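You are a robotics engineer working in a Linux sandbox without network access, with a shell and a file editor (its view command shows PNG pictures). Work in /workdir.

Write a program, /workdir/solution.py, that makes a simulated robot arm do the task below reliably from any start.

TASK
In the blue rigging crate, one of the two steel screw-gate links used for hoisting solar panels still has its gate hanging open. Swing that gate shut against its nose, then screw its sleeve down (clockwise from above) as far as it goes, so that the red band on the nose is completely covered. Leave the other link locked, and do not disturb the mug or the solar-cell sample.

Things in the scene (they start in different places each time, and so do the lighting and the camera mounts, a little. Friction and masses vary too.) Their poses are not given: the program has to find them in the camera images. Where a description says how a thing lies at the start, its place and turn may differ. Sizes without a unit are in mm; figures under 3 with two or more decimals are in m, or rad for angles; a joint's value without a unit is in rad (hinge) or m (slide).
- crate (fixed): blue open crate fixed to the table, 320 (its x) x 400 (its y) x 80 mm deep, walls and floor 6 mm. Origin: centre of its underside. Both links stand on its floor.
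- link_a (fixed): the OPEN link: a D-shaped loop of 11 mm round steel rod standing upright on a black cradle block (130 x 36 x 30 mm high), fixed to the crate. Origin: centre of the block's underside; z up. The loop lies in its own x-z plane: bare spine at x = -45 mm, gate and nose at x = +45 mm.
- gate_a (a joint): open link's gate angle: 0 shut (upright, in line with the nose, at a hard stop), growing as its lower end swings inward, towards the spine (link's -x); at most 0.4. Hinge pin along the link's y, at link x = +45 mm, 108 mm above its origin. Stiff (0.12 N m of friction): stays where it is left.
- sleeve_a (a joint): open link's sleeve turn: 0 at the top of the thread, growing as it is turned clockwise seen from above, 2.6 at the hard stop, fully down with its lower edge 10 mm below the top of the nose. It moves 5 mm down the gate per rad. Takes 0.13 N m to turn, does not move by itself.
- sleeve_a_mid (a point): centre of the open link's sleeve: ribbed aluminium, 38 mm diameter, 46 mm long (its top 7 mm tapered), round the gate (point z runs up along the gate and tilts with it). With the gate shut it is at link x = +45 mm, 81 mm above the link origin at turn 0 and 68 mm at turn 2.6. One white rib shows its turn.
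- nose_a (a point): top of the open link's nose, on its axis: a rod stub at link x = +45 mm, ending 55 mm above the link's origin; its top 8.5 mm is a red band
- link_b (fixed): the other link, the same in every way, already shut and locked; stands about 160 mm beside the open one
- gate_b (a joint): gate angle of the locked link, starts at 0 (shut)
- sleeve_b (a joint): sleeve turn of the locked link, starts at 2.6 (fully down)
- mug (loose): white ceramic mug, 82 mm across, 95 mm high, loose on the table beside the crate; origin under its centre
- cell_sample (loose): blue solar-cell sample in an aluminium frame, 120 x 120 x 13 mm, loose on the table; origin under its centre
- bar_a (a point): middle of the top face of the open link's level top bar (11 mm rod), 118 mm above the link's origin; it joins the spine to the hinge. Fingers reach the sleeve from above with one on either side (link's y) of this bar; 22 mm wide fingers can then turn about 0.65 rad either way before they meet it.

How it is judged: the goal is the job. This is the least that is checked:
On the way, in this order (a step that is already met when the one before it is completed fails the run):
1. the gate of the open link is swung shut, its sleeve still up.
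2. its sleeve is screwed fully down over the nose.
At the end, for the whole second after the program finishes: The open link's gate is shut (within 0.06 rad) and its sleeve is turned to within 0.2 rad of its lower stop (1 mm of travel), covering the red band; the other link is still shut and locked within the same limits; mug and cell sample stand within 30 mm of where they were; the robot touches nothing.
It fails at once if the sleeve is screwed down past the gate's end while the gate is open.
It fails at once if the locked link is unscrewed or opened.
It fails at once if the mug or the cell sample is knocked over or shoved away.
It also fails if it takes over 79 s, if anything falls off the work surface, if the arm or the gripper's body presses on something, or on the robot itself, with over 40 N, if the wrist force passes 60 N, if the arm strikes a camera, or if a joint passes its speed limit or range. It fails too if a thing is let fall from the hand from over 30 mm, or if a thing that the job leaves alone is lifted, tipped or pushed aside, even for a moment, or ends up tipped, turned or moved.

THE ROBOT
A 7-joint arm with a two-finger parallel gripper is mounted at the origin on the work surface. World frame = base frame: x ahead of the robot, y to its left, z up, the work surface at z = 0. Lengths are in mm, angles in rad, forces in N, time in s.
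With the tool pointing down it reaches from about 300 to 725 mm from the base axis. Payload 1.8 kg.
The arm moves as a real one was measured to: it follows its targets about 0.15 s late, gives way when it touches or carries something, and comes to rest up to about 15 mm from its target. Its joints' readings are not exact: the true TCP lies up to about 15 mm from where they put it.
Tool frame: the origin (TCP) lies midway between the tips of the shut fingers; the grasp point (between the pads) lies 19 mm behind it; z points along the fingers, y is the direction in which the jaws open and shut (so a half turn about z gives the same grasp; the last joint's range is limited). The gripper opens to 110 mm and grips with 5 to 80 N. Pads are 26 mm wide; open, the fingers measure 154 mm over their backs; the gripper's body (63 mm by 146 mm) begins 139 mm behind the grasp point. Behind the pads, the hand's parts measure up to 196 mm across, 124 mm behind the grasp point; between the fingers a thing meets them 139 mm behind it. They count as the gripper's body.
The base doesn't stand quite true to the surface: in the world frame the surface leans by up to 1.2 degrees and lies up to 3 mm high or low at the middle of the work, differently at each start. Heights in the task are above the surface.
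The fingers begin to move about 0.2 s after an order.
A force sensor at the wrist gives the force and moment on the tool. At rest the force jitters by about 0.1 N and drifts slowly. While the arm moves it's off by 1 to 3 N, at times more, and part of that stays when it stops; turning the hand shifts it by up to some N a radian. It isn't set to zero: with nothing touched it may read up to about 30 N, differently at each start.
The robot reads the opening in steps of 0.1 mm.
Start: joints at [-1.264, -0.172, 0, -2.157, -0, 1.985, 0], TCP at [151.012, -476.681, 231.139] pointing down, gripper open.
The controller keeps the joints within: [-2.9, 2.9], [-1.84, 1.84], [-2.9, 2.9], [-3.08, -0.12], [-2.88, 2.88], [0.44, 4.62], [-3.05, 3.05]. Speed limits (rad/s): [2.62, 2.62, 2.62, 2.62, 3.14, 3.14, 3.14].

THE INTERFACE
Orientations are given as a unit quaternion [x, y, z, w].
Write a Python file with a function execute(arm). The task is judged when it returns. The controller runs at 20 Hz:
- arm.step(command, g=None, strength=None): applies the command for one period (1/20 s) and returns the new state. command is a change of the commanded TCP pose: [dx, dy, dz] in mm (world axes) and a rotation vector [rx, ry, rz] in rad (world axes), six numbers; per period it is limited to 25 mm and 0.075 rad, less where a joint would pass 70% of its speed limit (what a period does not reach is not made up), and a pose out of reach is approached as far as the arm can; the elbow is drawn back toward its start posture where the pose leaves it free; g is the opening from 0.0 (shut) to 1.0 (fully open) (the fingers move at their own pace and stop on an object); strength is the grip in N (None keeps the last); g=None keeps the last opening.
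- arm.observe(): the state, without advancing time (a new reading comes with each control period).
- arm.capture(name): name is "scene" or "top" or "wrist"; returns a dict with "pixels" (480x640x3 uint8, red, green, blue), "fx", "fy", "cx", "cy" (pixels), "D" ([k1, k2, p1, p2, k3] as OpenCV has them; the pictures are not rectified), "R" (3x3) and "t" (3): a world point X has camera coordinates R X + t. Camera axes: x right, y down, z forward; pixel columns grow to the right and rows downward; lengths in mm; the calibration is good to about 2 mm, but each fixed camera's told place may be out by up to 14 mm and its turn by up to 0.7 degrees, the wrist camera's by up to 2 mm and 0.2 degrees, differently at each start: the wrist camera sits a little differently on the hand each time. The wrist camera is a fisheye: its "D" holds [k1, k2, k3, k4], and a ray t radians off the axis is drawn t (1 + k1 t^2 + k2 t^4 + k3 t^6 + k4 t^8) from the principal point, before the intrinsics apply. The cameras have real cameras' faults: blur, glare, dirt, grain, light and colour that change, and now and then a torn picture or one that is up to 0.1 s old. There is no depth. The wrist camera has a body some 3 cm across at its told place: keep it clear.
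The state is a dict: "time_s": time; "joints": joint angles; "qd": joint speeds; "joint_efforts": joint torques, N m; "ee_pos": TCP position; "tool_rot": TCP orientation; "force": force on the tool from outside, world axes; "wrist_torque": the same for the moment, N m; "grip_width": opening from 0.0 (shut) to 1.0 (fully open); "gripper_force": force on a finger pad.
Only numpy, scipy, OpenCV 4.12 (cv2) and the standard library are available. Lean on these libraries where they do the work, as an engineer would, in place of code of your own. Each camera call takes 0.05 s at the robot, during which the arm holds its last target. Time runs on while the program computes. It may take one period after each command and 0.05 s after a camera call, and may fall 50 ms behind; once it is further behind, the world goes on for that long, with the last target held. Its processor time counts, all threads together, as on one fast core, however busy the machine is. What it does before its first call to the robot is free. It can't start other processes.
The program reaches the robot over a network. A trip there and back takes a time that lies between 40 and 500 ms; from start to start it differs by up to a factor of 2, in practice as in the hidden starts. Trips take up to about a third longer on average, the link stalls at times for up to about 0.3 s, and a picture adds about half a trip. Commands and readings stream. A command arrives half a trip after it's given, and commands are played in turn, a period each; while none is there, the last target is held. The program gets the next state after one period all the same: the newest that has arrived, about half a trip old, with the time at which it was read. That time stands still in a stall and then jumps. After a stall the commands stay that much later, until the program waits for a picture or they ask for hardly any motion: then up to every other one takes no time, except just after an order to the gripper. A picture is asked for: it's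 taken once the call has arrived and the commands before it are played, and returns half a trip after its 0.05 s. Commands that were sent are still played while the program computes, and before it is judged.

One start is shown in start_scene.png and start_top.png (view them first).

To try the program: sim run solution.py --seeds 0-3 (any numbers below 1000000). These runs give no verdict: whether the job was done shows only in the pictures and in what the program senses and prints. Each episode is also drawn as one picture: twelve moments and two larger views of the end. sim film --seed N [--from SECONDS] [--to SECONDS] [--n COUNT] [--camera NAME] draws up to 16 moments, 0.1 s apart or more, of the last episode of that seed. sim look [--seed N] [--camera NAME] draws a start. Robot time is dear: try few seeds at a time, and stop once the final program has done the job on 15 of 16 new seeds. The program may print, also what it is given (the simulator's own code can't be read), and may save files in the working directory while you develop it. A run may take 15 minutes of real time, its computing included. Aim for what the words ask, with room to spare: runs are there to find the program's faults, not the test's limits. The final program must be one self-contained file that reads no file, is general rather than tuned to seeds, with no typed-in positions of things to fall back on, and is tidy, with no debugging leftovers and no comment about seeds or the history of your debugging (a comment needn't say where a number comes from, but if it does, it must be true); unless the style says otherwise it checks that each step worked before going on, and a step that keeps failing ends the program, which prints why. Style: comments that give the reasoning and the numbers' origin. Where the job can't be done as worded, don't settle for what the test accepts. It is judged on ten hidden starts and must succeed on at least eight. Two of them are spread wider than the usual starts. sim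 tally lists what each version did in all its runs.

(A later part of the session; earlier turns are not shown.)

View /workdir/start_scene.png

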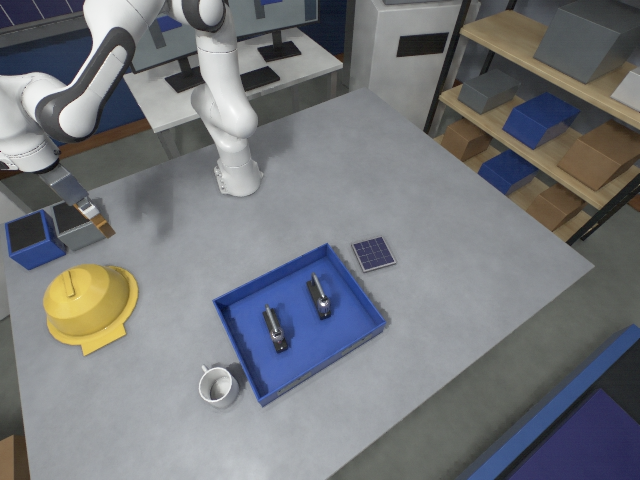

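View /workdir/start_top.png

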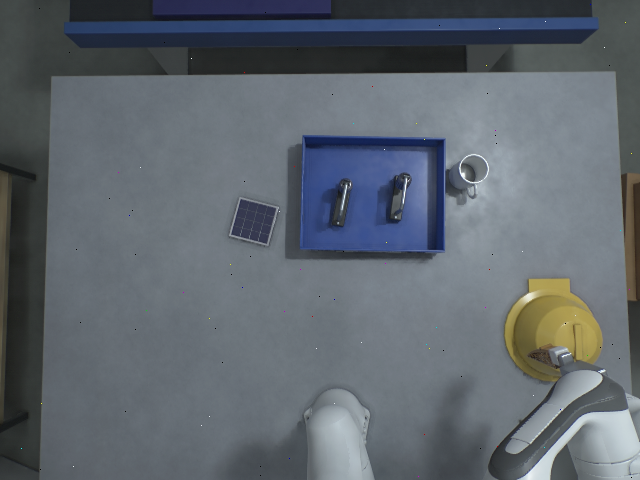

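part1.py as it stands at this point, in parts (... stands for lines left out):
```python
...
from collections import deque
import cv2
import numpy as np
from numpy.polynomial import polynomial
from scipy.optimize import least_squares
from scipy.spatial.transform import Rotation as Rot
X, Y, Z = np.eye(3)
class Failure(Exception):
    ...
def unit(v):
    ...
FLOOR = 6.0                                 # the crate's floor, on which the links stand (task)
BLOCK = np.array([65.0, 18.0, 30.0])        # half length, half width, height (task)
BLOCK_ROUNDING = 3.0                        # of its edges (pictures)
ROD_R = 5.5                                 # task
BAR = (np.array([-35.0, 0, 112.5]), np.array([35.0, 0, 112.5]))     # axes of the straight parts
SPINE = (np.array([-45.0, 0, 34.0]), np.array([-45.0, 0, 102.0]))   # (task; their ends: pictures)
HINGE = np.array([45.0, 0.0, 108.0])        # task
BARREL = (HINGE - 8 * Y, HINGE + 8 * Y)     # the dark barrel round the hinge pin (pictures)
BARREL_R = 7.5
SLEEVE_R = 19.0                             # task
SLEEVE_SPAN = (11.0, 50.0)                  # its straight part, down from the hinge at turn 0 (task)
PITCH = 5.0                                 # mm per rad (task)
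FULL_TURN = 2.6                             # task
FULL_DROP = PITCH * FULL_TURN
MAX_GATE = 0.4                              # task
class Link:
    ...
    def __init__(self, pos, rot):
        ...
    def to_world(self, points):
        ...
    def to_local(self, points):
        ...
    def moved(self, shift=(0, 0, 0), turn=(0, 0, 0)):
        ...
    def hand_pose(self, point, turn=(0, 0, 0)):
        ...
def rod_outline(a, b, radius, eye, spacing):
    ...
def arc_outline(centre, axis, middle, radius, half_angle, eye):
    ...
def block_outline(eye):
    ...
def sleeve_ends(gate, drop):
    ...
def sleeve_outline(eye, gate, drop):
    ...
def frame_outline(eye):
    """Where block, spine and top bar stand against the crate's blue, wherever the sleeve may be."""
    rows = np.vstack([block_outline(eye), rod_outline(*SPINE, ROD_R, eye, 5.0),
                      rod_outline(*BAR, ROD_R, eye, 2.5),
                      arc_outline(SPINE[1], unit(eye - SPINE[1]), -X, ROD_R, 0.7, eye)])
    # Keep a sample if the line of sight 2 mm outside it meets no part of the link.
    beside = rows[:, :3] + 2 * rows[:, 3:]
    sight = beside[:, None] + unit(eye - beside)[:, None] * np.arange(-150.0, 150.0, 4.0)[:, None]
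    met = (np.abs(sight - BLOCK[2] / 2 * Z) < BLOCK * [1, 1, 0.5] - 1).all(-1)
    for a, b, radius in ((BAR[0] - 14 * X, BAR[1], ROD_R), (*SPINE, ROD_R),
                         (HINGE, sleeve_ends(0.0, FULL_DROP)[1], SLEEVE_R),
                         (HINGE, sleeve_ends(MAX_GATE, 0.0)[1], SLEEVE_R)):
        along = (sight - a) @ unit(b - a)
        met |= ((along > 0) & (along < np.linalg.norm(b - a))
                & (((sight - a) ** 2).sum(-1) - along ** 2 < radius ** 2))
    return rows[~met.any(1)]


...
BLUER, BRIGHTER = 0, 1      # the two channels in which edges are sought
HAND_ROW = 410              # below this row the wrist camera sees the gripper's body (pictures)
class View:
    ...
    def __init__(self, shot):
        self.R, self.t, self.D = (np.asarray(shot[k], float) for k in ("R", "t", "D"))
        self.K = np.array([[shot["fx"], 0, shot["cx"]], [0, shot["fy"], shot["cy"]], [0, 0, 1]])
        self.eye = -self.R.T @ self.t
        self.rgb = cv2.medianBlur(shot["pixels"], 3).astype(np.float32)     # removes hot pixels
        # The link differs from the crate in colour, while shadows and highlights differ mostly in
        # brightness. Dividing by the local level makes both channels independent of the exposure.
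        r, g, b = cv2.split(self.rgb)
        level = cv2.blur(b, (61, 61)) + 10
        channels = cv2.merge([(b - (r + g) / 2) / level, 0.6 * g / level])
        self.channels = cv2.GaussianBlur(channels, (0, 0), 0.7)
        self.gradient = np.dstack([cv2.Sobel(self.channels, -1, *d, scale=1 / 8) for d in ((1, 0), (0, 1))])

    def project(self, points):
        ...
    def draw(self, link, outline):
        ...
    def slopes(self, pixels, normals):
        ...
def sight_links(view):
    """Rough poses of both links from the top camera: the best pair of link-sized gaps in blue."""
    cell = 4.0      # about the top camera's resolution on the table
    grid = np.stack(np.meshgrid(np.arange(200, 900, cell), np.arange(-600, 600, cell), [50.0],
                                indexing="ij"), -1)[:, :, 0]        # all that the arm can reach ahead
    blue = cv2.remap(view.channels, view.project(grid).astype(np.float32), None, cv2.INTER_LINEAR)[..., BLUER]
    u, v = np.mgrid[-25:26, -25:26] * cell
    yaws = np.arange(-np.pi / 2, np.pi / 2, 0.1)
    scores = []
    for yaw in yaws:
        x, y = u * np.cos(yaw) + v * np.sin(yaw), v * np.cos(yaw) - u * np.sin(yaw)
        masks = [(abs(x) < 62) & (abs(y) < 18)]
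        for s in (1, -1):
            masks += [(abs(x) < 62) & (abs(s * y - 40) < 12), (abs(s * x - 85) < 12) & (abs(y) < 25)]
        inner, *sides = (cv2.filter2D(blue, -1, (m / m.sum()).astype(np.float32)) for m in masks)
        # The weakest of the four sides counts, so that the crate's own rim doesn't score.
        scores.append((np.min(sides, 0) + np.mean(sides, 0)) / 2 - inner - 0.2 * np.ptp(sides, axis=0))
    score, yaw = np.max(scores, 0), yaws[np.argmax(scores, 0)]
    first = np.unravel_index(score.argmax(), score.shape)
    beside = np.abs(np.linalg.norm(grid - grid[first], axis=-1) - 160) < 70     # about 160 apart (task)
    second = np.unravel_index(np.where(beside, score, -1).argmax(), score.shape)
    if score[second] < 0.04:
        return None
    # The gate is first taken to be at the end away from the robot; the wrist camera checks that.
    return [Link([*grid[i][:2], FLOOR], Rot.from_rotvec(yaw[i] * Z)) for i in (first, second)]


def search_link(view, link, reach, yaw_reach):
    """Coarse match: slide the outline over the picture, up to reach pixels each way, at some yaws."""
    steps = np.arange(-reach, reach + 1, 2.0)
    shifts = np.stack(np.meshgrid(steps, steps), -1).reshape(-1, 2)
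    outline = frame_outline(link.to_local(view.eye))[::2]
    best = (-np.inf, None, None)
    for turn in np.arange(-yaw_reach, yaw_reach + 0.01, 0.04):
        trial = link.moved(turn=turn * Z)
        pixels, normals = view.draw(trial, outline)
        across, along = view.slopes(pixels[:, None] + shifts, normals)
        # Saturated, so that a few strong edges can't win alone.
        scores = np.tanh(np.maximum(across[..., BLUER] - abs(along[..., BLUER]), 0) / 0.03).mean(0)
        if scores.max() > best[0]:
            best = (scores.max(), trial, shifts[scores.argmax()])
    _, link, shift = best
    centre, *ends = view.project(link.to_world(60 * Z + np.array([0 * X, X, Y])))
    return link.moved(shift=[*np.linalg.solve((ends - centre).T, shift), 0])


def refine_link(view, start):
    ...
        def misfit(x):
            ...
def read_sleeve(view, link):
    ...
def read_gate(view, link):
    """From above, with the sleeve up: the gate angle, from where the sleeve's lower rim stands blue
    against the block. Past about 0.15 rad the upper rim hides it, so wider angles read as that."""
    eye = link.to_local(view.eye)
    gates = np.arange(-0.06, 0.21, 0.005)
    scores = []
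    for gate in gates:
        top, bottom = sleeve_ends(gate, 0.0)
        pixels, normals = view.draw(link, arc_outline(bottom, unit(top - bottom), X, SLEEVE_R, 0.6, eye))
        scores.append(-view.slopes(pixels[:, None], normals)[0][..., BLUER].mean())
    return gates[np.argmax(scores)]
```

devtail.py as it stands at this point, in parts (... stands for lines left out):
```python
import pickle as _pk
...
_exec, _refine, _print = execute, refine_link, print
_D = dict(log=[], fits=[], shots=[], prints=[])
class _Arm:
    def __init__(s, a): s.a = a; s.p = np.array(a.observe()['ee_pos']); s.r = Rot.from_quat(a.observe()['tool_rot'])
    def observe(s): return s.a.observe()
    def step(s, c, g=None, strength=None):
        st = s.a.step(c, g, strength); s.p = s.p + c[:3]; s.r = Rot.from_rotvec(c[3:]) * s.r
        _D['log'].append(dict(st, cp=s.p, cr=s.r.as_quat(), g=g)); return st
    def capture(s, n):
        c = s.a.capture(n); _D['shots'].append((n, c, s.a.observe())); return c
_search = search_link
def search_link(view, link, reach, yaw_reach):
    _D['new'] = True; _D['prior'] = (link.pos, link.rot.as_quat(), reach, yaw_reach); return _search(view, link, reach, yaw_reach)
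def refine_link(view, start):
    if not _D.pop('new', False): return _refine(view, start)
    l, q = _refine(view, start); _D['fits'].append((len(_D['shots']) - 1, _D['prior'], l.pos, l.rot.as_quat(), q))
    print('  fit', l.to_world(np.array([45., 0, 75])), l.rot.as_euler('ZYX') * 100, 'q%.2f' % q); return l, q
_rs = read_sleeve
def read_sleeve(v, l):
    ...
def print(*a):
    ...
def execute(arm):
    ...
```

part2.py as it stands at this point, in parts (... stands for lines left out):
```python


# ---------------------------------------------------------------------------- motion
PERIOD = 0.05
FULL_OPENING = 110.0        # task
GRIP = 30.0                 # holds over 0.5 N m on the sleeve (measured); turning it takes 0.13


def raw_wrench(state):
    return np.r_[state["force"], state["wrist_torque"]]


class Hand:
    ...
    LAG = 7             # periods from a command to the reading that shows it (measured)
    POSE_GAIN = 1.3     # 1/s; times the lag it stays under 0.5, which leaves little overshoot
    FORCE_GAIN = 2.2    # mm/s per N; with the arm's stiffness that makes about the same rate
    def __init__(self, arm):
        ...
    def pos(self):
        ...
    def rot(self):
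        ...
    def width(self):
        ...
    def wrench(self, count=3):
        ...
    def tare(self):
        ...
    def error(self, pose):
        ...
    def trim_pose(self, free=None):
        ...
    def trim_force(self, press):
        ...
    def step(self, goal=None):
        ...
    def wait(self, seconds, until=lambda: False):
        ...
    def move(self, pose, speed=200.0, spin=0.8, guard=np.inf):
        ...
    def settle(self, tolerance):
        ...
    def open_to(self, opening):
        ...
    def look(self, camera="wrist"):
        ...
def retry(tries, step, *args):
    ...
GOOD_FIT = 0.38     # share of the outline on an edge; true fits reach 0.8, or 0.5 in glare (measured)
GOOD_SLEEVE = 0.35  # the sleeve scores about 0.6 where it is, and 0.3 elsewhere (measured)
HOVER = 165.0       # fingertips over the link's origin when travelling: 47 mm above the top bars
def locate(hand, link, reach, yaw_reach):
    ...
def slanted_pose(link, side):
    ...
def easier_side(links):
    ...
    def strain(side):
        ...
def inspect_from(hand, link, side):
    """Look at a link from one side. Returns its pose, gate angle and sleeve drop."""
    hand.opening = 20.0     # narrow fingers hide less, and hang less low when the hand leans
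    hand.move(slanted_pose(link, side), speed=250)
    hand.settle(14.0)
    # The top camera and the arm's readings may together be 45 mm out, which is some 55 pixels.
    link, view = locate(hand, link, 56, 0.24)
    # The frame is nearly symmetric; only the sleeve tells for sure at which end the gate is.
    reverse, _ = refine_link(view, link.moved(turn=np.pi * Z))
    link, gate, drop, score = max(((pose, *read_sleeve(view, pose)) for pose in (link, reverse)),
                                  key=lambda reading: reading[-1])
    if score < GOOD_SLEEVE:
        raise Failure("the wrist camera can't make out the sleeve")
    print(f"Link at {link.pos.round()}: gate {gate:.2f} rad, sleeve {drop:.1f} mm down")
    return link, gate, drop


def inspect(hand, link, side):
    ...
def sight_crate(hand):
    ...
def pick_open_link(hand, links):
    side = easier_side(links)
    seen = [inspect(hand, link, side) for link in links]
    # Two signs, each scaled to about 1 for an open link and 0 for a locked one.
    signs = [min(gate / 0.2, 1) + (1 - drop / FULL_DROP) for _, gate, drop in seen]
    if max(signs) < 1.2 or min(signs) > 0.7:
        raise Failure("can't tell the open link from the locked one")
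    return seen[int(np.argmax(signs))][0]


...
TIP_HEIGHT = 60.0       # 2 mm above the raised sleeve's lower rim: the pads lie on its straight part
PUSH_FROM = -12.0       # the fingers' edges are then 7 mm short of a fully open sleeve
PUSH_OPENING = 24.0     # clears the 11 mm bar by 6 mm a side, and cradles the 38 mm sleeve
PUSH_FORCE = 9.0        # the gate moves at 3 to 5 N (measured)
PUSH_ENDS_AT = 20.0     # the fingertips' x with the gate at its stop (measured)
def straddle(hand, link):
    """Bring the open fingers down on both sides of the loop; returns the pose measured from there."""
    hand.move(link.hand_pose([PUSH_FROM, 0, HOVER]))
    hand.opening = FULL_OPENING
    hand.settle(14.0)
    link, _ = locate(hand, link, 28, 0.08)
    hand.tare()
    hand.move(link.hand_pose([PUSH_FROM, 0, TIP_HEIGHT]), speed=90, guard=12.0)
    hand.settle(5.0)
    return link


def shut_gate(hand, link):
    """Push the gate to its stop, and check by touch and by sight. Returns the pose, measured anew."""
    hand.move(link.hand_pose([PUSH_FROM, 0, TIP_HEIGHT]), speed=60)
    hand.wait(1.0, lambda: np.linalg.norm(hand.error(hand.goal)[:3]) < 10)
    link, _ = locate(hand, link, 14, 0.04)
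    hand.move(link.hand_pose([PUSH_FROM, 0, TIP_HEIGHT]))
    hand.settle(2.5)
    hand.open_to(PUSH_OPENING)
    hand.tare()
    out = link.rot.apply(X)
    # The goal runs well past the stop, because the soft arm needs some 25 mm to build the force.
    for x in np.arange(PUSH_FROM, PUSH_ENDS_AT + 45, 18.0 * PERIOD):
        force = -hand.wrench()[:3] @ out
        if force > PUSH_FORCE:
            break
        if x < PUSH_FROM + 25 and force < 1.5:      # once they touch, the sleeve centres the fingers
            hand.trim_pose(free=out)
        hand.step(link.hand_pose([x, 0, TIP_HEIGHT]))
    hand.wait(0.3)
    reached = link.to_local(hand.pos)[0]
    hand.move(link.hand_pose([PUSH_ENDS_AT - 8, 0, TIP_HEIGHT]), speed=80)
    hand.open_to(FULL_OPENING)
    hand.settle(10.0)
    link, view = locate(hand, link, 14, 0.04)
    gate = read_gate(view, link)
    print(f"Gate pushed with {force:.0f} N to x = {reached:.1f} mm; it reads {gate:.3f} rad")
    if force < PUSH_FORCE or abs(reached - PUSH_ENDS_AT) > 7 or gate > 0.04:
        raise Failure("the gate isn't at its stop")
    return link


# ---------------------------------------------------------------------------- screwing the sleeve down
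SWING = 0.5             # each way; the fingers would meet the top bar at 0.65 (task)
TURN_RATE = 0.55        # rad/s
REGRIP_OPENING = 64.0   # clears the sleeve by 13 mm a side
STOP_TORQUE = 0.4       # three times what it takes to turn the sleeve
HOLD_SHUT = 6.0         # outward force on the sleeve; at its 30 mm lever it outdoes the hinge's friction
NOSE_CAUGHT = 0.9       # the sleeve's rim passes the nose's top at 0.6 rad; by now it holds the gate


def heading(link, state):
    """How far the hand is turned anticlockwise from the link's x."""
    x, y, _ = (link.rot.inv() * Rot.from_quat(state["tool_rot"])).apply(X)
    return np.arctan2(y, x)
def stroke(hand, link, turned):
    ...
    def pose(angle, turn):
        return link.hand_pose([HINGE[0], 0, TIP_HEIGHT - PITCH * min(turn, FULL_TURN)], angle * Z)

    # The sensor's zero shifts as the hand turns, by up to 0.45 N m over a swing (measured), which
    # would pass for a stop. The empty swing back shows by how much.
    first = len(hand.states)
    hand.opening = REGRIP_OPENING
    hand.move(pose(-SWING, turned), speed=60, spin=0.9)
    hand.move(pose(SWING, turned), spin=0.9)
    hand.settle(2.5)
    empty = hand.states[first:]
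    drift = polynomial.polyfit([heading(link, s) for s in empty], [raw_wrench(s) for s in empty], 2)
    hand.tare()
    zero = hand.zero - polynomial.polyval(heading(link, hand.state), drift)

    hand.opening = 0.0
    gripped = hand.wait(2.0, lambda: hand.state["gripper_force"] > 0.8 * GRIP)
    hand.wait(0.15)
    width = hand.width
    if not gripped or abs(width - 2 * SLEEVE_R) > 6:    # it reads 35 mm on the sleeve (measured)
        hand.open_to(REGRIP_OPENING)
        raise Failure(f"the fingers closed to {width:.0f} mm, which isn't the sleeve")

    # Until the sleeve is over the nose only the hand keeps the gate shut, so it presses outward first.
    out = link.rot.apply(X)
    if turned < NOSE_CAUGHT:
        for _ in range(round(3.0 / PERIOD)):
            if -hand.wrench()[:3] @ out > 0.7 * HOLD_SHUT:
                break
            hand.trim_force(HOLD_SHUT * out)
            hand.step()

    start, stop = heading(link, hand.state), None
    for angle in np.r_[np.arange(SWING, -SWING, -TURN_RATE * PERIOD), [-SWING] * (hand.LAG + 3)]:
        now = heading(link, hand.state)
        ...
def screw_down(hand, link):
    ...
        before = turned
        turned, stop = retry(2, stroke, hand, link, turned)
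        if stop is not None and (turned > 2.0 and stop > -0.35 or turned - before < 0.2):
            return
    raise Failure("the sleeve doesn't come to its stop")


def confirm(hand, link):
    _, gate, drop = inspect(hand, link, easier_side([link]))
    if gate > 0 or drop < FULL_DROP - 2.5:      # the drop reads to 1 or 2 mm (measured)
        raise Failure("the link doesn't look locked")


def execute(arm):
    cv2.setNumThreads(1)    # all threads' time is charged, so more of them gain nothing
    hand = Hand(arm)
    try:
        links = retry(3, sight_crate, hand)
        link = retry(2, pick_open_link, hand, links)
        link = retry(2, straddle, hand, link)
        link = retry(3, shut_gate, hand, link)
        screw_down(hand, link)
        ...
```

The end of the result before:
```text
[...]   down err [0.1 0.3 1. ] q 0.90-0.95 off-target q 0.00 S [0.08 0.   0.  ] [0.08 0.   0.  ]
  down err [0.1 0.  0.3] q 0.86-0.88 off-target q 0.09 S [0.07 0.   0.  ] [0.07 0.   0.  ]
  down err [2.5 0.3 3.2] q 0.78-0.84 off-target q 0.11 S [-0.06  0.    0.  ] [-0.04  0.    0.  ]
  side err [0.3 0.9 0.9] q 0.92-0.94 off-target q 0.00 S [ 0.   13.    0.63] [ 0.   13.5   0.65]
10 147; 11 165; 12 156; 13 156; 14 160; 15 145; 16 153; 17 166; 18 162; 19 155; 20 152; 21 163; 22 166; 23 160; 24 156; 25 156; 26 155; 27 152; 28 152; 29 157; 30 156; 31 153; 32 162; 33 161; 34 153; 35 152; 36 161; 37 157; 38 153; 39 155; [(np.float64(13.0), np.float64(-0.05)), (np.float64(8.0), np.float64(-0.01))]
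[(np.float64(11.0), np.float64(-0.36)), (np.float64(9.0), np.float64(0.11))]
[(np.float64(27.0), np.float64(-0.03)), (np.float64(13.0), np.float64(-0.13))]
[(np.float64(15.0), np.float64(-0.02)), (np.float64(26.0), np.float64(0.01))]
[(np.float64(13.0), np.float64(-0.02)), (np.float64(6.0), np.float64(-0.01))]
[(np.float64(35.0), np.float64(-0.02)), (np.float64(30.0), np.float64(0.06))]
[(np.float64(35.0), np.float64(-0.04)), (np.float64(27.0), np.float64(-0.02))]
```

```bash
cd /workdir; python3 - <<'E'
s=open('part1.py').read()
def rep(a,b):
    global s
    assert s.count(a)==1,a
    s=s.replace(a,b)
rep('''    return rows[~met.any(1)]
''','''    rows = rows[~met.any(1)]
    # Seen from the side, the block's flank mirrors the floor and so is bluer than its top. In glare
    # that edge is stronger than the block's foot, and would be taken for it if it were left out.
    if abs(eye[1]) > 100:
        brink = np.linspace([-60, 17.5, 27.5], [60, 17.5, 27.5], 30) * [1, np.sign(eye[1]), 1]
        down = unit(np.cross(X, eye - brink)) * -np.sign(eye[1])
        rows = np.vstack([rows, np.hstack([brink, down])])
    return rows
''')
rep('''    return [Link([*grid[i][:2], FLOOR], Rot.from_rotvec(yaw[i] * Z)) for i in (first, second)]
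''','''    links = [Link([*grid[i][:2], FLOOR], Rot.from_rotvec(yaw[i] * Z)) for i in (first, second)]
    return [search_link(view, link, 8, 0.48, 1.0) for link in links]    # the outline gives a better yaw
''')
rep("def search_link(view, link, reach, yaw_reach):","def search_link(view, link, reach, yaw_reach, stride=2.0):")
rep("np.arange(-reach, reach + 1, 2.0)","np.arange(-reach, reach + 1, stride)")
open('part1.py','w').write(s)
E
sed -i 's/def search_link(view, link, reach, yaw_reach):/def search_link(view, link, reach, yaw_reach, *a):/; s/return _search(view, link, reach, yaw_reach)/return _search(view, link, reach, yaw_reach, *a)/' devtail.py
cat >> rb.py <<'E'
    L=sight_links(View(d['shots'][0][1]))
    for i,pr,p,r,q in d['fits'][:2]:
        m=min(L,key=lambda l:np.linalg.norm(l.pos-p)); print('     new',np.linalg.norm(m.pos-p).round(),round(m.rot.as_euler('ZYX')[0]-Rot.from_quat(r).as_euler('ZYX')[0],2))
E
OMP_NUM_THREADS=1 python3 rb.py | grep -v down
```

```text
data/r_3853.pkl
  side err [0.2 2.8 3.6] q 0.74-0.78 off-target q 0.00 S [0.26 0.   0.67] [0.27 0.   0.67]
  side err [0.1 2.  2.6] q 0.71-0.73 off-target q 0.00 S [ 0.  12.   0.7] [ 0.   12.    0.73]
  side err [0.2 1.6 2. ] q 0.71-0.75 off-target q 0.00 S [ 0.   12.    0.71] [ 0.   12.5   0.71]
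data/r_4222.pkl
  side err [0.2 0.8 1.6] q 0.88-0.89 off-target q 0.00 S [ 0.  11.5  0.7] [ 0.   12.    0.72]
  side err [0.1 0.5 0.8] q 0.90-0.92 off-target q 0.00 S [0.22 0.   0.66] [0.22 0.   0.66]
  side err [0.1 1.4 2. ] q 0.88-0.92 off-target q 0.00 S [ 0.   12.    0.67] [ 0.  13.5  0.7]
data/r_5934.pkl
  side err [0.2 2.3 3.3] q 0.75-0.82 off-target q 0.00 S [ 0.   12.5   0.57] [ 0.   13.5   0.62]
  side err [0.1 0.8 1.2] q 0.88-0.90 off-target q 0.00 S [0.24 0.   0.65] [0.25 0.   0.66]
  side err [0.2 1.1 1.5] q 0.90-0.93 off-target q 0.00 S [ 0.   12.5   0.62] [ 0.   12.5   0.64]
data/r_6862.pkl
  side err [0.1 1.5 2. ] q 0.82-0.84 off-target q 0.00 S [ 0.   13.    0.71] [ 0.   15.    0.72]
  side err [0.1 0.7 1.1] q 0.74-0.76 off-target q 0.00 S [0.21 0.   0.62] [0.22 0.   0.63]
  side err [0.2 0.7 0.7] q 0.78-0.82 off-target q 0.00 S [ 0.   14.    0.68] [ 0.   14.    0.69]
data/r_6968.pkl
  side err [0.3 3.5 5.1] q 0.57-0.70 off-target q 0.00 S [0.23 0.   0.74] [0.24 0.   0.75]
  side err [0.3 3.8 4. ] q 0.44-0.55 off-target q 0.17 S [ 0.   11.5   0.76] [ 0.   15.    0.82]
  side err [0.2 2.9 4.2] q 0.52-0.65 off-target q 0.00 S [ 0.   11.5   0.69] [ 0.  12.5  0.7]
data/r_7038.pkl
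  side err [0.2 1.6 1.4] q 0.65-0.68 off-target q 0.11 S [0.16 0.   0.59] [0.17 0.   0.6 ]
  side err [0.1 2.1 1.7] q 0.58-0.62 off-target q 0.12 S [ 0.   10.5   0.46] [ 0.   10.5   0.54]
  side err [0.2 4.3 4.2] q 0.64-0.66 off-target q 0.10 S [ 0.   11.5   0.61] [ 0.   12.    0.67]
data/r_7808.pkl
  side err [0.2 1.1 0.9] q 0.92-0.94 off-target q 0.00 S [0.24 0.   0.62] [0.25 0.   0.63]
  side err [0.1 1.1 1. ] q 0.85-0.91 off-target q 0.00 S [ 0.   13.    0.73] [ 0.   13.5   0.74]
  side err [0.3 1.  0.9] q 0.90-0.91 off-target q 0.11 S [ 0.   13.    0.63] [ 0.   13.    0.65]
10 149; 11 168; 12 157; 13 165; 14 163; 15 151; 16 156; 17 166; 18 165; 19 157; 20 158; 21 166; 22 168; 23 164; 24 156; 25 157; 26 160; 27 161; 28 154; 29 161; 30 166; 31 153; 32 167; 33 162; 34 155; 35 158; 36 164; 37 165; 38 158; 39 162; [(np.float64(13.0), np.float64(-0.05)), (np.float64(8.0), np.float64(-0.01))]
     new 18.0 -0.01
     new 16.0 -0.01
[(np.float64(11.0), np.float64(-0.36)), (np.float64(9.0), np.float64(0.11))]
     new 9.0 -0.0
     new 6.0 -0.01
[(np.float64(27.0), np.float64(-0.03)), (np.float64(13.0), np.float64(-0.13))]
     new 21.0 0.01
     new 18.0 -0.01
[(np.float64(15.0), np.float64(-0.02)), (np.float64(26.0), np.float64(0.01))]
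     new 18.0 -0.02
     new 21.0 -0.03
[(np.float64(13.0), np.float64(-0.02)), (np.float64(6.0), np.float64(-0.01))]
     new 17.0 -0.02
     new 18.0 -0.01
[(np.float64(35.0), np.float64(-0.02)), (np.float64(30.0), np.float64(0.06))]
     new 31.0 0.02
     new 29.0 0.02
[(np.float64(35.0), np.float64(-0.04)), (np.float64(27.0), np.float64(-0.02))]
     new 33.0 0.04
     new 32.0 0.02
```

```bash
cd /workdir; python3 - <<'E'
def rep(a,b):
    global s
    assert s.count(a)==1,a
    s=s.replace(a,b)
s=open('part1.py').read()
rep("Past about 0.15 rad the upper rim hides it, so wider angles read as that.","Past about 0.1 rad the upper rim hides it, so wider angles read too low.")
rep("np.linspace([-60, 17.5, 27.5], [60, 17.5, 27.5], 30) * [1, np.sign(eye[1]), 1]\n","np.linspace([-60, 17.5, 27.5], [60, 17.5, 27.5], 30)    # low on the rounded edge\n        brink[:, 1] *= np.sign(eye[1])\n")
rep("    if score[second] < 0.04:\n","    if score[second] < 0.04:    # hardly a gap at all\n")
rep("    # The gate is first taken to be at the end away from the robot; the wrist camera checks that.\n    links","    # The gate is first taken to be at the end away from the robot; the wrist camera checks that.\n    links")
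rep('''        # The link differs from the crate in colour, while shadows and highlights differ mostly in
        # brightness. Dividing by the local level makes both channels independent of the exposure.''','''        # The link is told from the crate best by its lack of blue, the dark barrel from the sleeve by
        # brightness. Dividing by the local level makes both channels independent of the exposure.''')
open('part1.py','w').write(s)
s=open('part2.py').read()
rep("locate(hand, link, 56, 0.24)","locate(hand, link, 64, 0.2)")
rep("may together be 45 mm out, which is some 55 pixels.","may together be 45 mm out, which is some 55 pixels.")
rep("locate(hand, link, 28, 0.08)","locate(hand, link, 36, 0.08)")
rep("if max(signs) < 1.2 or min(signs) > 0.7:","if min(signs) > 0.7 or max(signs) < min(signs) + 0.5:")
rep('''    if force < PUSH_FORCE or abs(reached - PUSH_ENDS_AT) > 7 or gate > 0.04:''','''    # A shut gate reads between -0.06 and 0.04 rad (measured).
    if force < PUSH_FORCE or abs(reached - PUSH_ENDS_AT) > 7 or gate > 0.05:''')
rep("STOP_TORQUE = 0.4       # three times what it takes to turn the sleeve","STOP_TORQUE = 0.35      # midway between turning the sleeve (0.13) and the pads slipping (0.6, measured)")
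rep('''            hand.trim_force(HOLD_SHUT * out)
            hand.step()
''','''            hand.trim_force(HOLD_SHUT * out)
            hand.step()
        else:
            hand.open_to(REGRIP_OPENING)
            raise Failure("the gate doesn't bear against its stop")
''')
rep('''def confirm(hand, link):
    _, gate, drop = inspect(hand, link, easier_side([link]))
    if gate > 0 or drop < FULL_DROP - 2.5:      # the drop reads to 1 or 2 mm (measured)
        raise Failure("the link doesn't look locked")
''','''def confirm(hand, link):
    """The red band is under the sleeve's rim from any angle the arm can offer, so the sleeve's height
    stands for it. That reads only to 3 mm (measured): the stop that was felt is the finer check."""
    if hand.state["time_s"] > TIME_LIMIT - 8:       # enough for a look from both sides
        print("No time is left for a last look.")
        return
    _, gate, drop = inspect(hand, link, easier_side([link]))
    if gate > 0 or drop < FULL_DROP - 3.5:
        raise Failure("the link doesn't look locked")
''')
rep("The red band is under the sleeve's rim from any angle the arm can offer, so the sleeve's height\n    stands for it.","From this angle the sleeve's rim hides the red band even before it covers it, so the sleeve's height\n    is checked.")
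rep("PERIOD = 0.05\n","PERIOD = 0.05\nTIME_LIMIT = 79.0           # task\n")
rep("NOSE_CAUGHT = 0.9       # the sleeve's rim passes the nose's top at 0.6 rad; by now it holds the gate","NOSE_CAUGHT = 0.9       # the sleeve's rim passes the nose's top after 0.6 rad at most; then it holds the gate")
open('part2.py','w').write(s)
E
cat part1.py part2.py > solution.py; awk 'length>110{print FILENAME": "FNR": "length}' solution.py; python3 -m pyflakes solution.py 2>&1 | head; sed -n '/^# -* motion/,$p' solution.py
```

```text
# ---------------------------------------------------------------------------- motion
PERIOD = 0.05
TIME_LIMIT = 79.0           # task
FULL_OPENING = 110.0        # task
GRIP = 30.0                 # holds over 0.5 N m on the sleeve (measured); turning it takes 0.13


def raw_wrench(state):
    return np.r_[state["force"], state["wrist_torque"]]


class Hand:
    """The arm, as a hand that is sent to poses (position, rotation).

    The arm is soft (about 0.5 N/mm) and its joints stick, so it stops some mm and some 0.02 rad
    short (measured). What is commanded is therefore the goal plus a trim. In free space the trim
    integrates the error of the pose, in contact that of the force.
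    """
    LAG = 7             # periods from a command to the reading that shows it (measured)
    POSE_GAIN = 1.3     # 1/s; times the lag it stays under 0.5, which leaves little overshoot
    FORCE_GAIN = 2.2    # mm/s per N; with the arm's stiffness that makes about the same rate

    def __init__(self, arm):
        self.arm, self.state = arm, arm.observe()
        self.goal = self.sent = (self.pos, self.rot)
        self.goals = deque([self.goal] * self.LAG, self.LAG)
        self.states = [self.state]
        self.fresh = True
        self.trim = np.zeros(6)
        self.zero = np.zeros(6)
        self.opening = FULL_OPENING

    @property
    def pos(self):
        return np.asarray(self.state["ee_pos"], float)

    @property
    def rot(self):
        return Rot.from_quat(self.state["tool_rot"])

    @property
    def width(self):
        return self.state["grip_width"] * FULL_OPENING

    def wrench(self, count=3):
        """Force and moment on the hand, as the mean of the last readings less the sensor's zero."""
        return np.mean([raw_wrench(state) for state in self.states[-count:]], 0) - self.zero

    def tare(self):
        self.zero = self.zero + self.wrench(5)

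    def error(self, pose):
        return np.r_[pose[0] - self.pos, (pose[1] * self.rot.inv()).as_rotvec()]

    def trim_pose(self, free=None):
        """Integrate the pose error, except along the direction `free`."""
        error = self.error(self.goals[0])
        if free is not None:
            error[:3] -= (error[:3] @ free) * free
        self.trim += self.fresh * self.POSE_GAIN * PERIOD * error

    def trim_force(self, press):
        """Give way until the hand presses with just the force `press`."""
        self.trim[:3] += self.fresh * self.FORCE_GAIN * PERIOD * (self.wrench()[:3] + press)

    def step(self, goal=None):
        self.goal = goal or self.goal
        self.goals.append(self.goal)
        target = (self.goal[0] + self.trim[:3], Rot.from_rotvec(self.trim[3:]) * self.goal[1])
        command = np.r_[target[0] - self.sent[0], (target[1] * self.sent[1].inv()).as_rotvec()]
        self.sent = target
        self.state = self.arm.step(command, self.opening / FULL_OPENING, GRIP)
        # While the network stalls the same reading comes again; it mustn't be integrated twice.
        self.fresh = self.state["time_s"] > self.states[-1]["time_s"]
        if self.fresh:
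            self.states.append(self.state)

    def wait(self, seconds, until=lambda: False):
        """Hold the goal for that long, or until the condition is met; returns whether it was."""
        for _ in range(round(seconds / PERIOD)):
            self.step()
            if until():
                return True
        return False

    def move(self, pose, speed=200.0, spin=0.8, guard=np.inf):
        """Go straight to pose, easing in and out; back off at a force over guard. The peak rates are
        1.5 times the given ones, and must stay under the controller's 500 mm/s and 1.5 rad/s."""
        start, turn = self.goal, (pose[1] * self.goal[1].inv()).as_rotvec()
        seconds = max(np.linalg.norm(pose[0] - start[0]) / speed, np.linalg.norm(turn) / spin, 0.2)
        for a in np.linspace(0, 1, int(seconds / PERIOD) + 2)[1:]:
            a = a * a * (3 - 2 * a)
            self.step((start[0] + a * (pose[0] - start[0]), Rot.from_rotvec(a * turn) * start[1]))
            if np.linalg.norm(self.wrench()[:3]) > guard:
                self.move(start)
                raise Failure("the hand met something on its way")

    def settle(self, tolerance):
        """Trim until the hand rests within tolerance (mm) of the goal. Height is less critical and
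        counts half; 0.02 rad counts as 1 mm. Sticking joints can make the last mm take long, so
        the tolerance widens with time."""
        self.wait(self.LAG * PERIOD)
        for t in np.arange(0, 4.0, PERIOD):
            miss = np.linalg.norm(self.error(self.goal) * [1, 1, 0.5, 50, 50, 50])
            if miss > tolerance + 0.6 * t:
                self.trim_pose()
            elif np.linalg.norm(self.pos - self.states[-5]["ee_pos"]) < min(0.4 * tolerance, 2.0):
                return
            self.step()
        raise Failure(f"the arm stays {miss:.0f} mm from its goal")

    def open_to(self, opening):
        self.opening = opening
        if not self.wait(2.0, lambda: abs(self.width - opening) < 2):
            raise Failure(f"the fingers stop at {self.width:.0f} mm instead of {opening:.0f}")

    def look(self, camera="wrist"):
        return View(self.arm.capture(camera))


def retry(tries, step, *args):
    for _ in range(tries - 1):
        try:
            return step(*args)
        except Failure as why:
            print("Trying again:", why)
    return step(*args)


# ---------------------------------------------------------------------------- finding the open link
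GOOD_FIT = 0.38     # share of the outline on an edge; true fits reach 0.8, or 0.5 in glare (measured)
GOOD_SLEEVE = 0.35  # the sleeve scores about 0.6 where it is, and 0.3 elsewhere (measured)
HOVER = 165.0       # fingertips over the link's origin when travelling: 47 mm above the top bars


def locate(hand, link, reach, yaw_reach):
    """Fit the link in a wrist picture; a torn or blurred picture is taken again."""
    for _ in range(3):
        view = hand.look()
        fitted, quality = refine_link(view, search_link(view, link, reach, yaw_reach))
        if quality > GOOD_FIT:
            return fitted, view
        reach += 12
    raise Failure("the wrist camera can't make out the link")


def slanted_pose(link, side):
    """Puts the camera abeam of the nose, about 37 degrees off the vertical, where the gate's angle and
    the sleeve's height show. The slight pitch keeps the link above the fingers in the picture."""
    return link.hand_pose([-40, side * 112, HOVER + 5], [-side * 0.53, 0.09, 0])


def easier_side(links):
    """The side from which the wrist, about 330 mm behind the fingertips, is nearer to mid reach."""
    def strain(side):
        wrists = [pos - 330 * rot.apply(Z) for pos, rot in (slanted_pose(link, side) for link in links)]
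        return max(abs(np.hypot(*wrist[:2]) - 530) for wrist in wrists)
    return min((1, -1), key=strain)


def inspect_from(hand, link, side):
    """Look at a link from one side. Returns its pose, gate angle and sleeve drop."""
    hand.opening = 20.0     # narrow fingers hide less, and hang less low when the hand leans
    hand.move(slanted_pose(link, side), speed=250)
    hand.settle(14.0)
    # The top camera and the arm's readings may together be 45 mm out, which is some 55 pixels.
    link, view = locate(hand, link, 64, 0.2)
    # The frame is nearly symmetric; only the sleeve tells for sure at which end the gate is.
    reverse, _ = refine_link(view, link.moved(turn=np.pi * Z))
    link, gate, drop, score = max(((pose, *read_sleeve(view, pose)) for pose in (link, reverse)),
                                  key=lambda reading: reading[-1])
    if score < GOOD_SLEEVE:
        raise Failure("the wrist camera can't make out the sleeve")
    print(f"Link at {link.pos.round()}: gate {gate:.2f} rad, sleeve {drop:.1f} mm down")
    return link, gate, drop


def inspect(hand, link, side):
    """A lamp's glare can blind the camera from one side, and then the other is tried."""
    try:
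        return inspect_from(hand, link, side)
    except Failure as why:
        print("Trying the other side:", why)
        return inspect_from(hand, link, -side)


def sight_crate(hand):
    links = sight_links(hand.look("top"))
    if links is None:
        raise Failure("the top camera doesn't show two links")
    return sorted(links, key=lambda link: np.linalg.norm(link.pos - hand.pos))


def pick_open_link(hand, links):
    side = easier_side(links)
    seen = [inspect(hand, link, side) for link in links]
    # Two signs, each scaled to about 1 for an open link and 0 for a locked one.
    signs = [min(gate / 0.2, 1) + (1 - drop / FULL_DROP) for _, gate, drop in seen]
    if min(signs) > 0.7 or max(signs) < min(signs) + 0.5:
        raise Failure("can't tell the open link from the locked one")
    return seen[int(np.argmax(signs))][0]


# ---------------------------------------------------------------------------- shutting the gate
TIP_HEIGHT = 60.0       # 2 mm above the raised sleeve's lower rim: the pads lie on its straight part
PUSH_FROM = -12.0       # the fingers' edges are then 7 mm short of a fully open sleeve
PUSH_OPENING = 24.0     # clears the 11 mm bar by 6 mm a side, and cradles the 38 mm sleeve
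PUSH_FORCE = 9.0        # the gate moves at 3 to 5 N (measured)
PUSH_ENDS_AT = 20.0     # the fingertips' x with the gate at its stop (measured)


def straddle(hand, link):
    """Bring the open fingers down on both sides of the loop; returns the pose measured from there."""
    hand.move(link.hand_pose([PUSH_FROM, 0, HOVER]))
    hand.opening = FULL_OPENING
    hand.settle(14.0)
    link, _ = locate(hand, link, 36, 0.08)
    hand.tare()
    hand.move(link.hand_pose([PUSH_FROM, 0, TIP_HEIGHT]), speed=90, guard=12.0)
    hand.settle(5.0)
    return link


def shut_gate(hand, link):
    """Push the gate to its stop, and check by touch and by sight. Returns the pose, measured anew."""
    hand.move(link.hand_pose([PUSH_FROM, 0, TIP_HEIGHT]), speed=60)
    hand.wait(1.0, lambda: np.linalg.norm(hand.error(hand.goal)[:3]) < 10)
    link, _ = locate(hand, link, 14, 0.04)
    hand.move(link.hand_pose([PUSH_FROM, 0, TIP_HEIGHT]))
    hand.settle(2.5)
    hand.open_to(PUSH_OPENING)
    hand.tare()
    out = link.rot.apply(X)
    # The goal runs well past the stop, because the soft arm needs some 25 mm to build the force.
    for x in np.arange(PUSH_FROM, PUSH_ENDS_AT + 45, 18.0 * PERIOD):
        force = -hand.wrench()[:3] @ out
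        if force > PUSH_FORCE:
            break
        if x < PUSH_FROM + 25 and force < 1.5:      # once they touch, the sleeve centres the fingers
            hand.trim_pose(free=out)
        hand.step(link.hand_pose([x, 0, TIP_HEIGHT]))
    hand.wait(0.3)
    reached = link.to_local(hand.pos)[0]
    hand.move(link.hand_pose([PUSH_ENDS_AT - 8, 0, TIP_HEIGHT]), speed=80)
    hand.open_to(FULL_OPENING)
    hand.settle(10.0)
    link, view = locate(hand, link, 14, 0.04)
    gate = read_gate(view, link)
    print(f"Gate pushed with {force:.0f} N to x = {reached:.1f} mm; it reads {gate:.3f} rad")
    # A shut gate reads between -0.06 and 0.04 rad (measured).
    if force < PUSH_FORCE or abs(reached - PUSH_ENDS_AT) > 7 or gate > 0.05:
        raise Failure("the gate isn't at its stop")
    return link


# ---------------------------------------------------------------------------- screwing the sleeve down
SWING = 0.5             # each way; the fingers would meet the top bar at 0.65 (task)
TURN_RATE = 0.55        # rad/s
REGRIP_OPENING = 64.0   # clears the sleeve by 13 mm a side
STOP_TORQUE = 0.35      # midway between turning the sleeve (0.13) and the pads slipping (0.6, measured)
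HOLD_SHUT = 6.0         # outward force on the sleeve; at its 30 mm lever it outdoes the hinge's friction
NOSE_CAUGHT = 0.9       # the sleeve's rim passes the nose's top after 0.6 rad at most; then it holds the gate


def heading(link, state):
    """How far the hand is turned anticlockwise from the link's x."""
    x, y, _ = (link.rot.inv() * Rot.from_quat(state["tool_rot"])).apply(X)
    return np.arctan2(y, x)


def stroke(hand, link, turned):
    """Grip the sleeve, turn it clockwise through one swing or up to a stop, and let go.
    Returns the turn so far, and the hand's heading at the stop (None if it felt none)."""
    def pose(angle, turn):
        return link.hand_pose([HINGE[0], 0, TIP_HEIGHT - PITCH * min(turn, FULL_TURN)], angle * Z)

    # The sensor's zero shifts as the hand turns, by up to 0.45 N m over a swing (measured), which
    # would pass for a stop. The empty swing back shows by how much.
    first = len(hand.states)
    hand.opening = REGRIP_OPENING
    hand.move(pose(-SWING, turned), speed=60, spin=0.9)
    hand.move(pose(SWING, turned), spin=0.9)
    hand.settle(2.5)
    empty = hand.states[first:]
    drift = polynomial.polyfit([heading(link, s) for s in empty], [raw_wrench(s) for s in empty], 2)
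    hand.tare()
    zero = hand.zero - polynomial.polyval(heading(link, hand.state), drift)

    hand.opening = 0.0
    gripped = hand.wait(2.0, lambda: hand.state["gripper_force"] > 0.8 * GRIP)
    hand.wait(0.15)
    width = hand.width
    if not gripped or abs(width - 2 * SLEEVE_R) > 6:    # it reads 35 mm on the sleeve (measured)
        hand.open_to(REGRIP_OPENING)
        raise Failure(f"the fingers closed to {width:.0f} mm, which isn't the sleeve")

    # Until the sleeve is over the nose only the hand keeps the gate shut, so it presses outward first.
    out = link.rot.apply(X)
    if turned < NOSE_CAUGHT:
        for _ in range(round(3.0 / PERIOD)):
            if -hand.wrench()[:3] @ out > 0.7 * HOLD_SHUT:
                break
            hand.trim_force(HOLD_SHUT * out)
            hand.step()
        else:
            hand.open_to(REGRIP_OPENING)
            raise Failure("the gate doesn't bear against its stop")

    start, stop = heading(link, hand.state), None
    for angle in np.r_[np.arange(SWING, -SWING, -TURN_RATE * PERIOD), [-SWING] * (hand.LAG + 3)]:
        now = heading(link, hand.state)
        hand.zero = zero + polynomial.polyval(now, drift)
        # The tool's z points down, so a sleeve that resists gives a negative moment about it.
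        if -hand.wrench()[3:] @ hand.rot.apply(Z) > STOP_TORQUE:
            stop = now      # the hand runs on a little; the pads slip and so limit the torque
            break
        hand.trim_force((turned + start - now < NOSE_CAUGHT) * HOLD_SHUT * out)
        hand.step(pose(angle, turned + SWING - angle))
    # Let the side force go, or the hand would spring aside as the fingers open.
    for _ in range(round(1.5 / PERIOD)):
        if stop is not None or np.linalg.norm(hand.wrench()[:3]) < 2.5:
            break
        hand.trim_force(np.zeros(3))
        hand.step()
    hand.open_to(REGRIP_OPENING)
    turned += start - now
    print(f"Sleeve turned {turned:.2f} rad" + ("" if stop is None else ", up to a stop"))
    return turned, stop


def screw_down(hand, link):
    """Three strokes should do. The sleeve may start part of a turn down, so the count alone can't
    tell the thread's end. A stop counts if most of the thread is behind and the fingers are well
    clear of the bar, or else if a fresh grip gets no further."""
    turned = 0.0
    for _ in range(6):
        before = turned
        turned, stop = retry(2, stroke, hand, link, turned)
        if stop is not None and (turned > 2.0 and stop > -0.35 or turned - before < 0.2):
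            return
    raise Failure("the sleeve doesn't come to its stop")


def confirm(hand, link):
    """From this angle the sleeve's rim hides the red band even before it covers it, so the sleeve's height
    is checked. That reads only to 3 mm (measured): the stop that was felt is the finer check."""
    if hand.state["time_s"] > TIME_LIMIT - 8:       # enough for a look from both sides
        print("No time is left for a last look.")
        return
    _, gate, drop = inspect(hand, link, easier_side([link]))
    if gate > 0 or drop < FULL_DROP - 3.5:
        raise Failure("the link doesn't look locked")


def execute(arm):
    cv2.setNumThreads(1)    # all threads' time is charged, so more of them gain nothing
    hand = Hand(arm)
    try:
        links = retry(3, sight_crate, hand)
        link = retry(2, pick_open_link, hand, links)
        link = retry(2, straddle, hand, link)
        link = retry(3, shut_gate, hand, link)
        screw_down(hand, link)
        hand.move(link.hand_pose([HINGE[0], 0, HOVER]), speed=110)
        retry(2, confirm, hand, link)
        print("Done: the gate is shut and the sleeve is down.")
    except Failure as why:
        print("Stopped:", why)
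```

```bash
cd /workdir; python3 - <<'E'
def rep(a,b):
    global s
    assert s.count(a)==1,a
    s=s.replace(a,b)
s=open('part2.py').read()
rep("returns the pose measured from there.","returns its pose, measured from above.")
rep('''        if -hand.wrench()[3:] @ hand.rot.apply(Z) > STOP_TORQUE:
''','''        if -hand.wrench(4)[3:] @ hand.rot.apply(Z) > STOP_TORQUE:
''')
rep('''    tell the thread's end. A stop counts if most of the thread is behind and the fingers are well
    clear of the bar, or else if a fresh grip gets no further."""
    turned = 0.0
    for _ in range(6):
        before = turned
        turned, stop = retry(2, stroke, hand, link, turned)
        if stop is not None and (turned > 2.0 and stop > -0.35 or turned - before < 0.2):
            return
    raise Failure("the sleeve doesn't come to its stop")
''','''    tell the thread's end. A stop counts if most of the thread is behind and the fingers are well
    clear of the bar; after any other, a fresh grip tries to get further."""
    turned = 0.0
    for _ in range(5):
        turned, stop = retry(2, stroke, hand, link, turned)
        # It starts less than 0.6 rad down, where it would foul the nose; the count runs up to 0.15 short.
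        if stop is not None and turned > FULL_TURN - 0.75 and stop > -0.35:
            return
    raise Failure(f"the thread's end wasn't felt, after {turned:.1f} rad of turning")
''')
rep('''    """From this angle the sleeve's rim hides the red band even before it covers it, so the sleeve's height
    is checked. That reads only to 3 mm (measured): the stop that was felt is the finer check."""''','''    """From this angle the sleeve hides the red band even before it covers it, so its height is checked
    instead. That reads only to 3 mm (measured): the stop that was felt is the finer check."""''')
open('part2.py','w').write(s)
E
cat part1.py part2.py > solution.py; cat solution.py devtail.py > dev.py; sim run solution.py --seeds 100-103
```

```text
seed 100: ran (42.53 s, 1.58 s of it while the program computed)
  peaks (forces smoothed over 0.04 s; joint_speed as a share of its limit): {'wrist_N': 12.15, 'joint_speed': 0.56}
  printed:
    Link at [514. -82.  -1.]: gate 0.00 rad, sleeve 13.5 mm down
    Link at [613.  51.  -1.]: gate 0.24 rad, sleeve 0.0 mm down
    Gate pushed with 9 N to x = 20.6 mm; it reads -0.035 rad
    Sleeve turned 0.94 rad
    Sleeve turned 1.88 rad
    Sleeve turned 2.34 rad, up to a stop
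    Link at [613.  50.  -1.]: gate 0.00 rad, sleeve 13.0 mm down
    Done: the gate is shut and the sleeve is down.
seed 101: ran (49.02 s, 1.53 s of it while the program computed)
  peaks (forces smoothed over 0.04 s; joint_speed as a share of its limit): {'wrist_N': 12.15, 'joint_speed': 0.52}
  printed:
    Link at [660.  16.  13.]: gate 0.18 rad, sleeve 0.0 mm down
    Link at [551. 149.   8.]: gate 0.00 rad, sleeve 10.5 mm down
    Gate pushed with 9 N to x = 20.3 mm; it reads -0.035 rad
    Sleeve turned 0.95 rad
    Sleeve turned 1.86 rad
    Sleeve turned 2.15 rad, up to a stop
    Link at [660.  16.  13.]: gate 0.00 rad, sleeve 11.0 mm down
    Done: the gate is shut and the sleeve is down.
seed 102: ran (38.51 s, 1.6 s of it while the program computed)
  peaks (forces smoothed over 0.04 s; joint_speed as a share of its limit): {'wrist_N': 13.58, 'joint_speed': 0.51}
  printed:
    Link at [452. -66.  -3.]: gate 0.27 rad, sleeve 0.0 mm down
    Link at [450.  97.   1.]: gate 0.00 rad, sleeve 13.5 mm down
    Gate pushed with 10 N to x = 18.8 mm; it reads -0.025 rad
    Sleeve turned 0.95 rad
    Sleeve turned 1.90 rad
    Sleeve turned 2.18 rad, up to a stop
    Link at [453. -66.  -2.]: gate 0.00 rad, sleeve 13.0 mm down
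    Done: the gate is shut and the sleeve is down.
seed 103: ran (44.01 s, 1.57 s of it while the program computed)
  peaks (forces smoothed over 0.04 s; joint_speed as a share of its limit): {'wrist_N': 12.27, 'joint_speed': 0.55}
  printed:
    Link at [ 379. -258.   -2.]: gate 0.00 rad, sleeve 13.5 mm down
    Link at [ 464. -125.   -3.]: gate 0.31 rad, sleeve 0.0 mm down
    Gate pushed with 9 N to x = 20.7 mm; it reads -0.030 rad
    Sleeve turned 0.91 rad
    Sleeve turned 1.87 rad
    Sleeve turned 2.46 rad, up to a stop
    Link at [ 465. -125.   -3.]: gate 0.00 rad, sleeve 11.0 mm down
    Done: the gate is shut and the sleeve is down.
seed 100 drawn, picture: /workdir/pics/film_17_100.png
seed 101 drawn, picture: /workdir/pics/film_17_101.png
seed 102 drawn, picture: /workdir/pics/film_17_102.png
seed 103 drawn, picture: /workdir/pics/film_17_103.png
4 run
```

View /workdir/pics/film_17_103.png

```bash
cd /workdir; sim run solution.py --seeds 104-109
```

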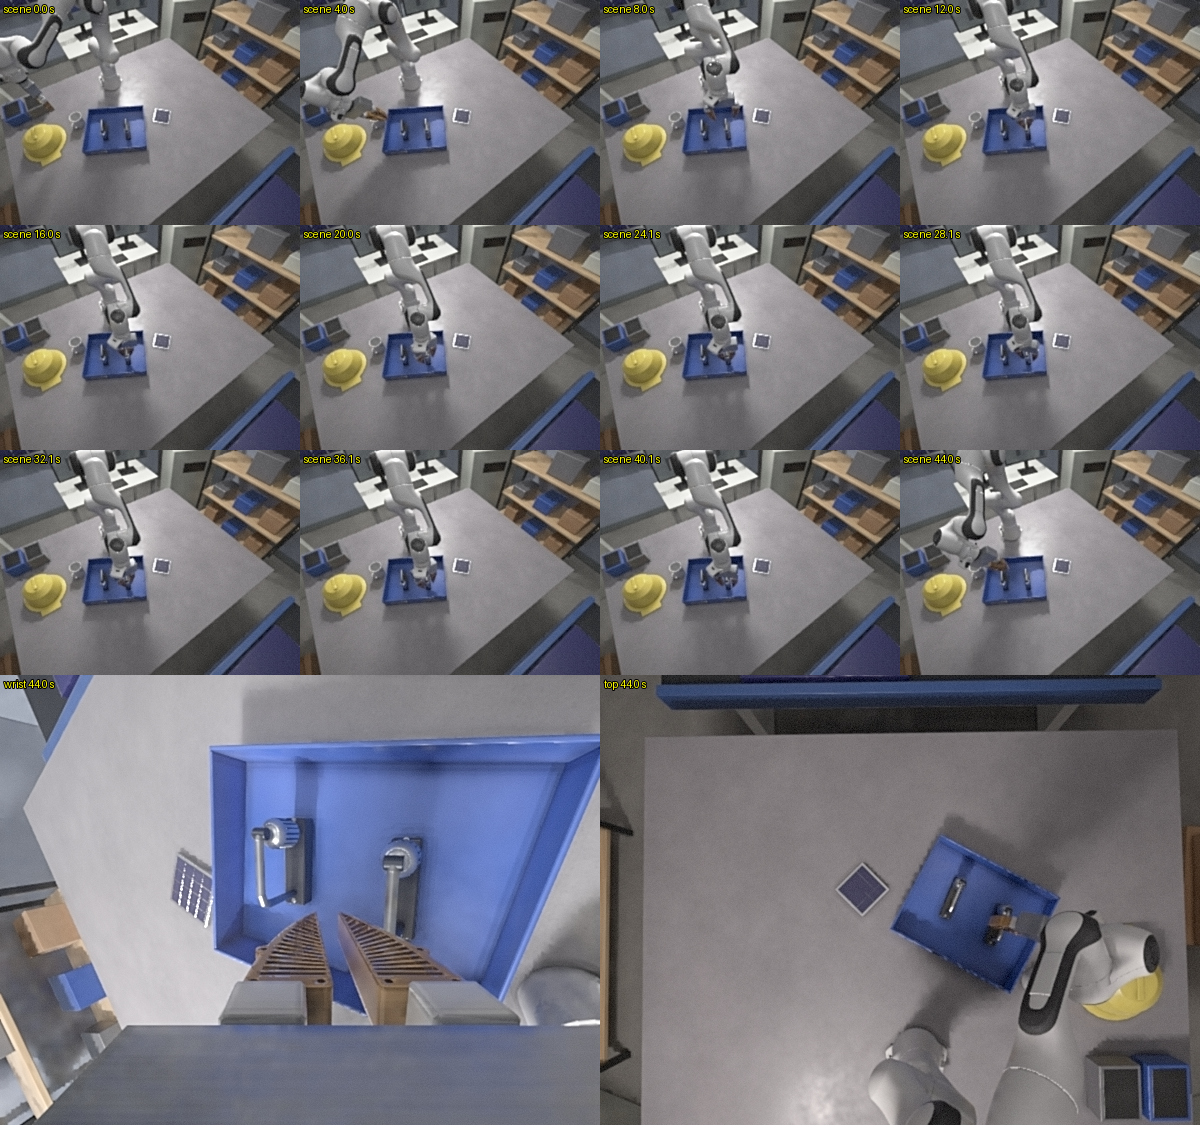

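```text
seed 104: ran (44.97 s, 1.54 s of it while the program computed)
  peaks (forces smoothed over 0.04 s; joint_speed as a share of its limit): {'wrist_N': 12.42, 'joint_speed': 0.49}
  printed:
    Link at [617.  14.   9.]: gate 0.00 rad, sleeve 12.0 mm down
    Link at [575. 169.   9.]: gate 0.29 rad, sleeve 0.0 mm down
    Gate pushed with 9 N to x = 20.1 mm; it reads -0.000 rad
    Sleeve turned 0.93 rad
    Sleeve turned 1.85 rad
    Sleeve turned 2.50 rad, up to a stop
    Link at [561. 169.   2.]: gate 0.00 rad, sleeve 12.5 mm down
    Done: the gate is shut and the sleeve is down.
seed 105: ran (43.99 s, 1.58 s of it while the program computed)
  peaks (forces smoothed over 0.04 s; joint_speed as a share of its limit): {'wrist_N': 12.84, 'joint_speed': 0.5}
  printed:
    Link at [546. -13.   3.]: gate 0.21 rad, sleeve 0.0 mm down
    Link at [525. 146.   3.]: gate 0.00 rad, sleeve 13.0 mm down
    Gate pushed with 9 N to x = 19.5 mm; it reads -0.030 rad
    Sleeve turned 0.92 rad
    Sleeve turned 1.84 rad
    Sleeve turned 2.45 rad, up to a stop
    Link at [560. -12.  14.]: gate 0.00 rad, sleeve 13.5 mm down
    Done: the gate is shut and the sleeve is down.
seed 106: ran (47.88 s, 1.58 s of it while the program computed)
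  peaks (forces smoothed over 0.04 s; joint_speed as a share of its limit): {'wrist_N': 12.86, 'joint_speed': 0.59}
  printed:
    Link at [541. -98.   3.]: gate 0.00 rad, sleeve 12.5 mm down
    Link at [599.  57.   6.]: gate 0.18 rad, sleeve 0.0 mm down
    Gate pushed with 9 N to x = 19.6 mm; it reads -0.045 rad
    Sleeve turned 0.90 rad
    Sleeve turned 1.82 rad
    Sleeve turned 2.43 rad, up to a stop
    Link at [601.  60.   2.]: gate 0.00 rad, sleeve 12.5 mm down
    Done: the gate is shut and the sleeve is down.
seed 107: ran (44.74 s, 1.51 s of it while the program computed)
  peaks (forces smoothed over 0.04 s; joint_speed as a share of its limit): {'wrist_N': 12.04, 'joint_speed': 0.6}
  printed:
    Link at [ 451. -142.    1.]: gate 0.23 rad, sleeve 0.0 mm down
    Link at [459.  14.  -1.]: gate 0.00 rad, sleeve 15.0 mm down
    Gate pushed with 9 N to x = 19.7 mm; it reads -0.035 rad
    Sleeve turned 0.93 rad
    Sleeve turned 1.88 rad
    Sleeve turned 2.27 rad, up to a stop
    Link at [ 451. -142.    2.]: gate 0.00 rad, sleeve 12.0 mm down
    Done: the gate is shut and the sleeve is down.
seed 108: ran (43.69 s, 1.49 s of it while the program computed)
  peaks (forces smoothed over 0.04 s; joint_speed as a share of its limit): {'wrist_N': 13.03, 'joint_speed': 0.46}
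  printed:
    Link at [626. -89.   3.]: gate 0.20 rad, sleeve 0.0 mm down
    Link at [655.  65.   6.]: gate 0.00 rad, sleeve 15.0 mm down
    Gate pushed with 9 N to x = 20.7 mm; it reads -0.025 rad
    Sleeve turned 0.94 rad
    Sleeve turned 1.88 rad
    Sleeve turned 2.15 rad, up to a stop
    Link at [640. -90.  15.]: gate 0.00 rad, sleeve 13.5 mm down
    Done: the gate is shut and the sleeve is down.
seed 109: ran (44.96 s, 1.48 s of it while the program computed)
  peaks (forces smoothed over 0.04 s; joint_speed as a share of its limit): {'wrist_N': 12.96, 'joint_speed': 0.55}
  printed:
    Link at [492. -81.   4.]: gate 0.00 rad, sleeve 13.5 mm down
    Link at [526.  67.   2.]: gate 0.22 rad, sleeve 0.0 mm down
    Gate pushed with 9 N to x = 19.0 mm; it reads -0.035 rad
    Sleeve turned 0.93 rad
    Sleeve turned 1.86 rad
    Sleeve turned 2.24 rad, up to a stop
    Link at [528.  69.   1.]: gate 0.00 rad, sleeve 13.5 mm down
    Done: the gate is shut and the sleeve is down.
seed 104 drawn, picture: /workdir/pics/film_23_104.png
seed 105 drawn, picture: /workdir/pics/film_23_105.png
seed 106 drawn, picture: /workdir/pics/film_23_106.png
seed 107 drawn, picture: /workdir/pics/film_23_107.png
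seed 108 drawn, picture: /workdir/pics/film_23_108.png
seed 109 drawn, picture: /workdir/pics/film_23_109.png
6 run
```

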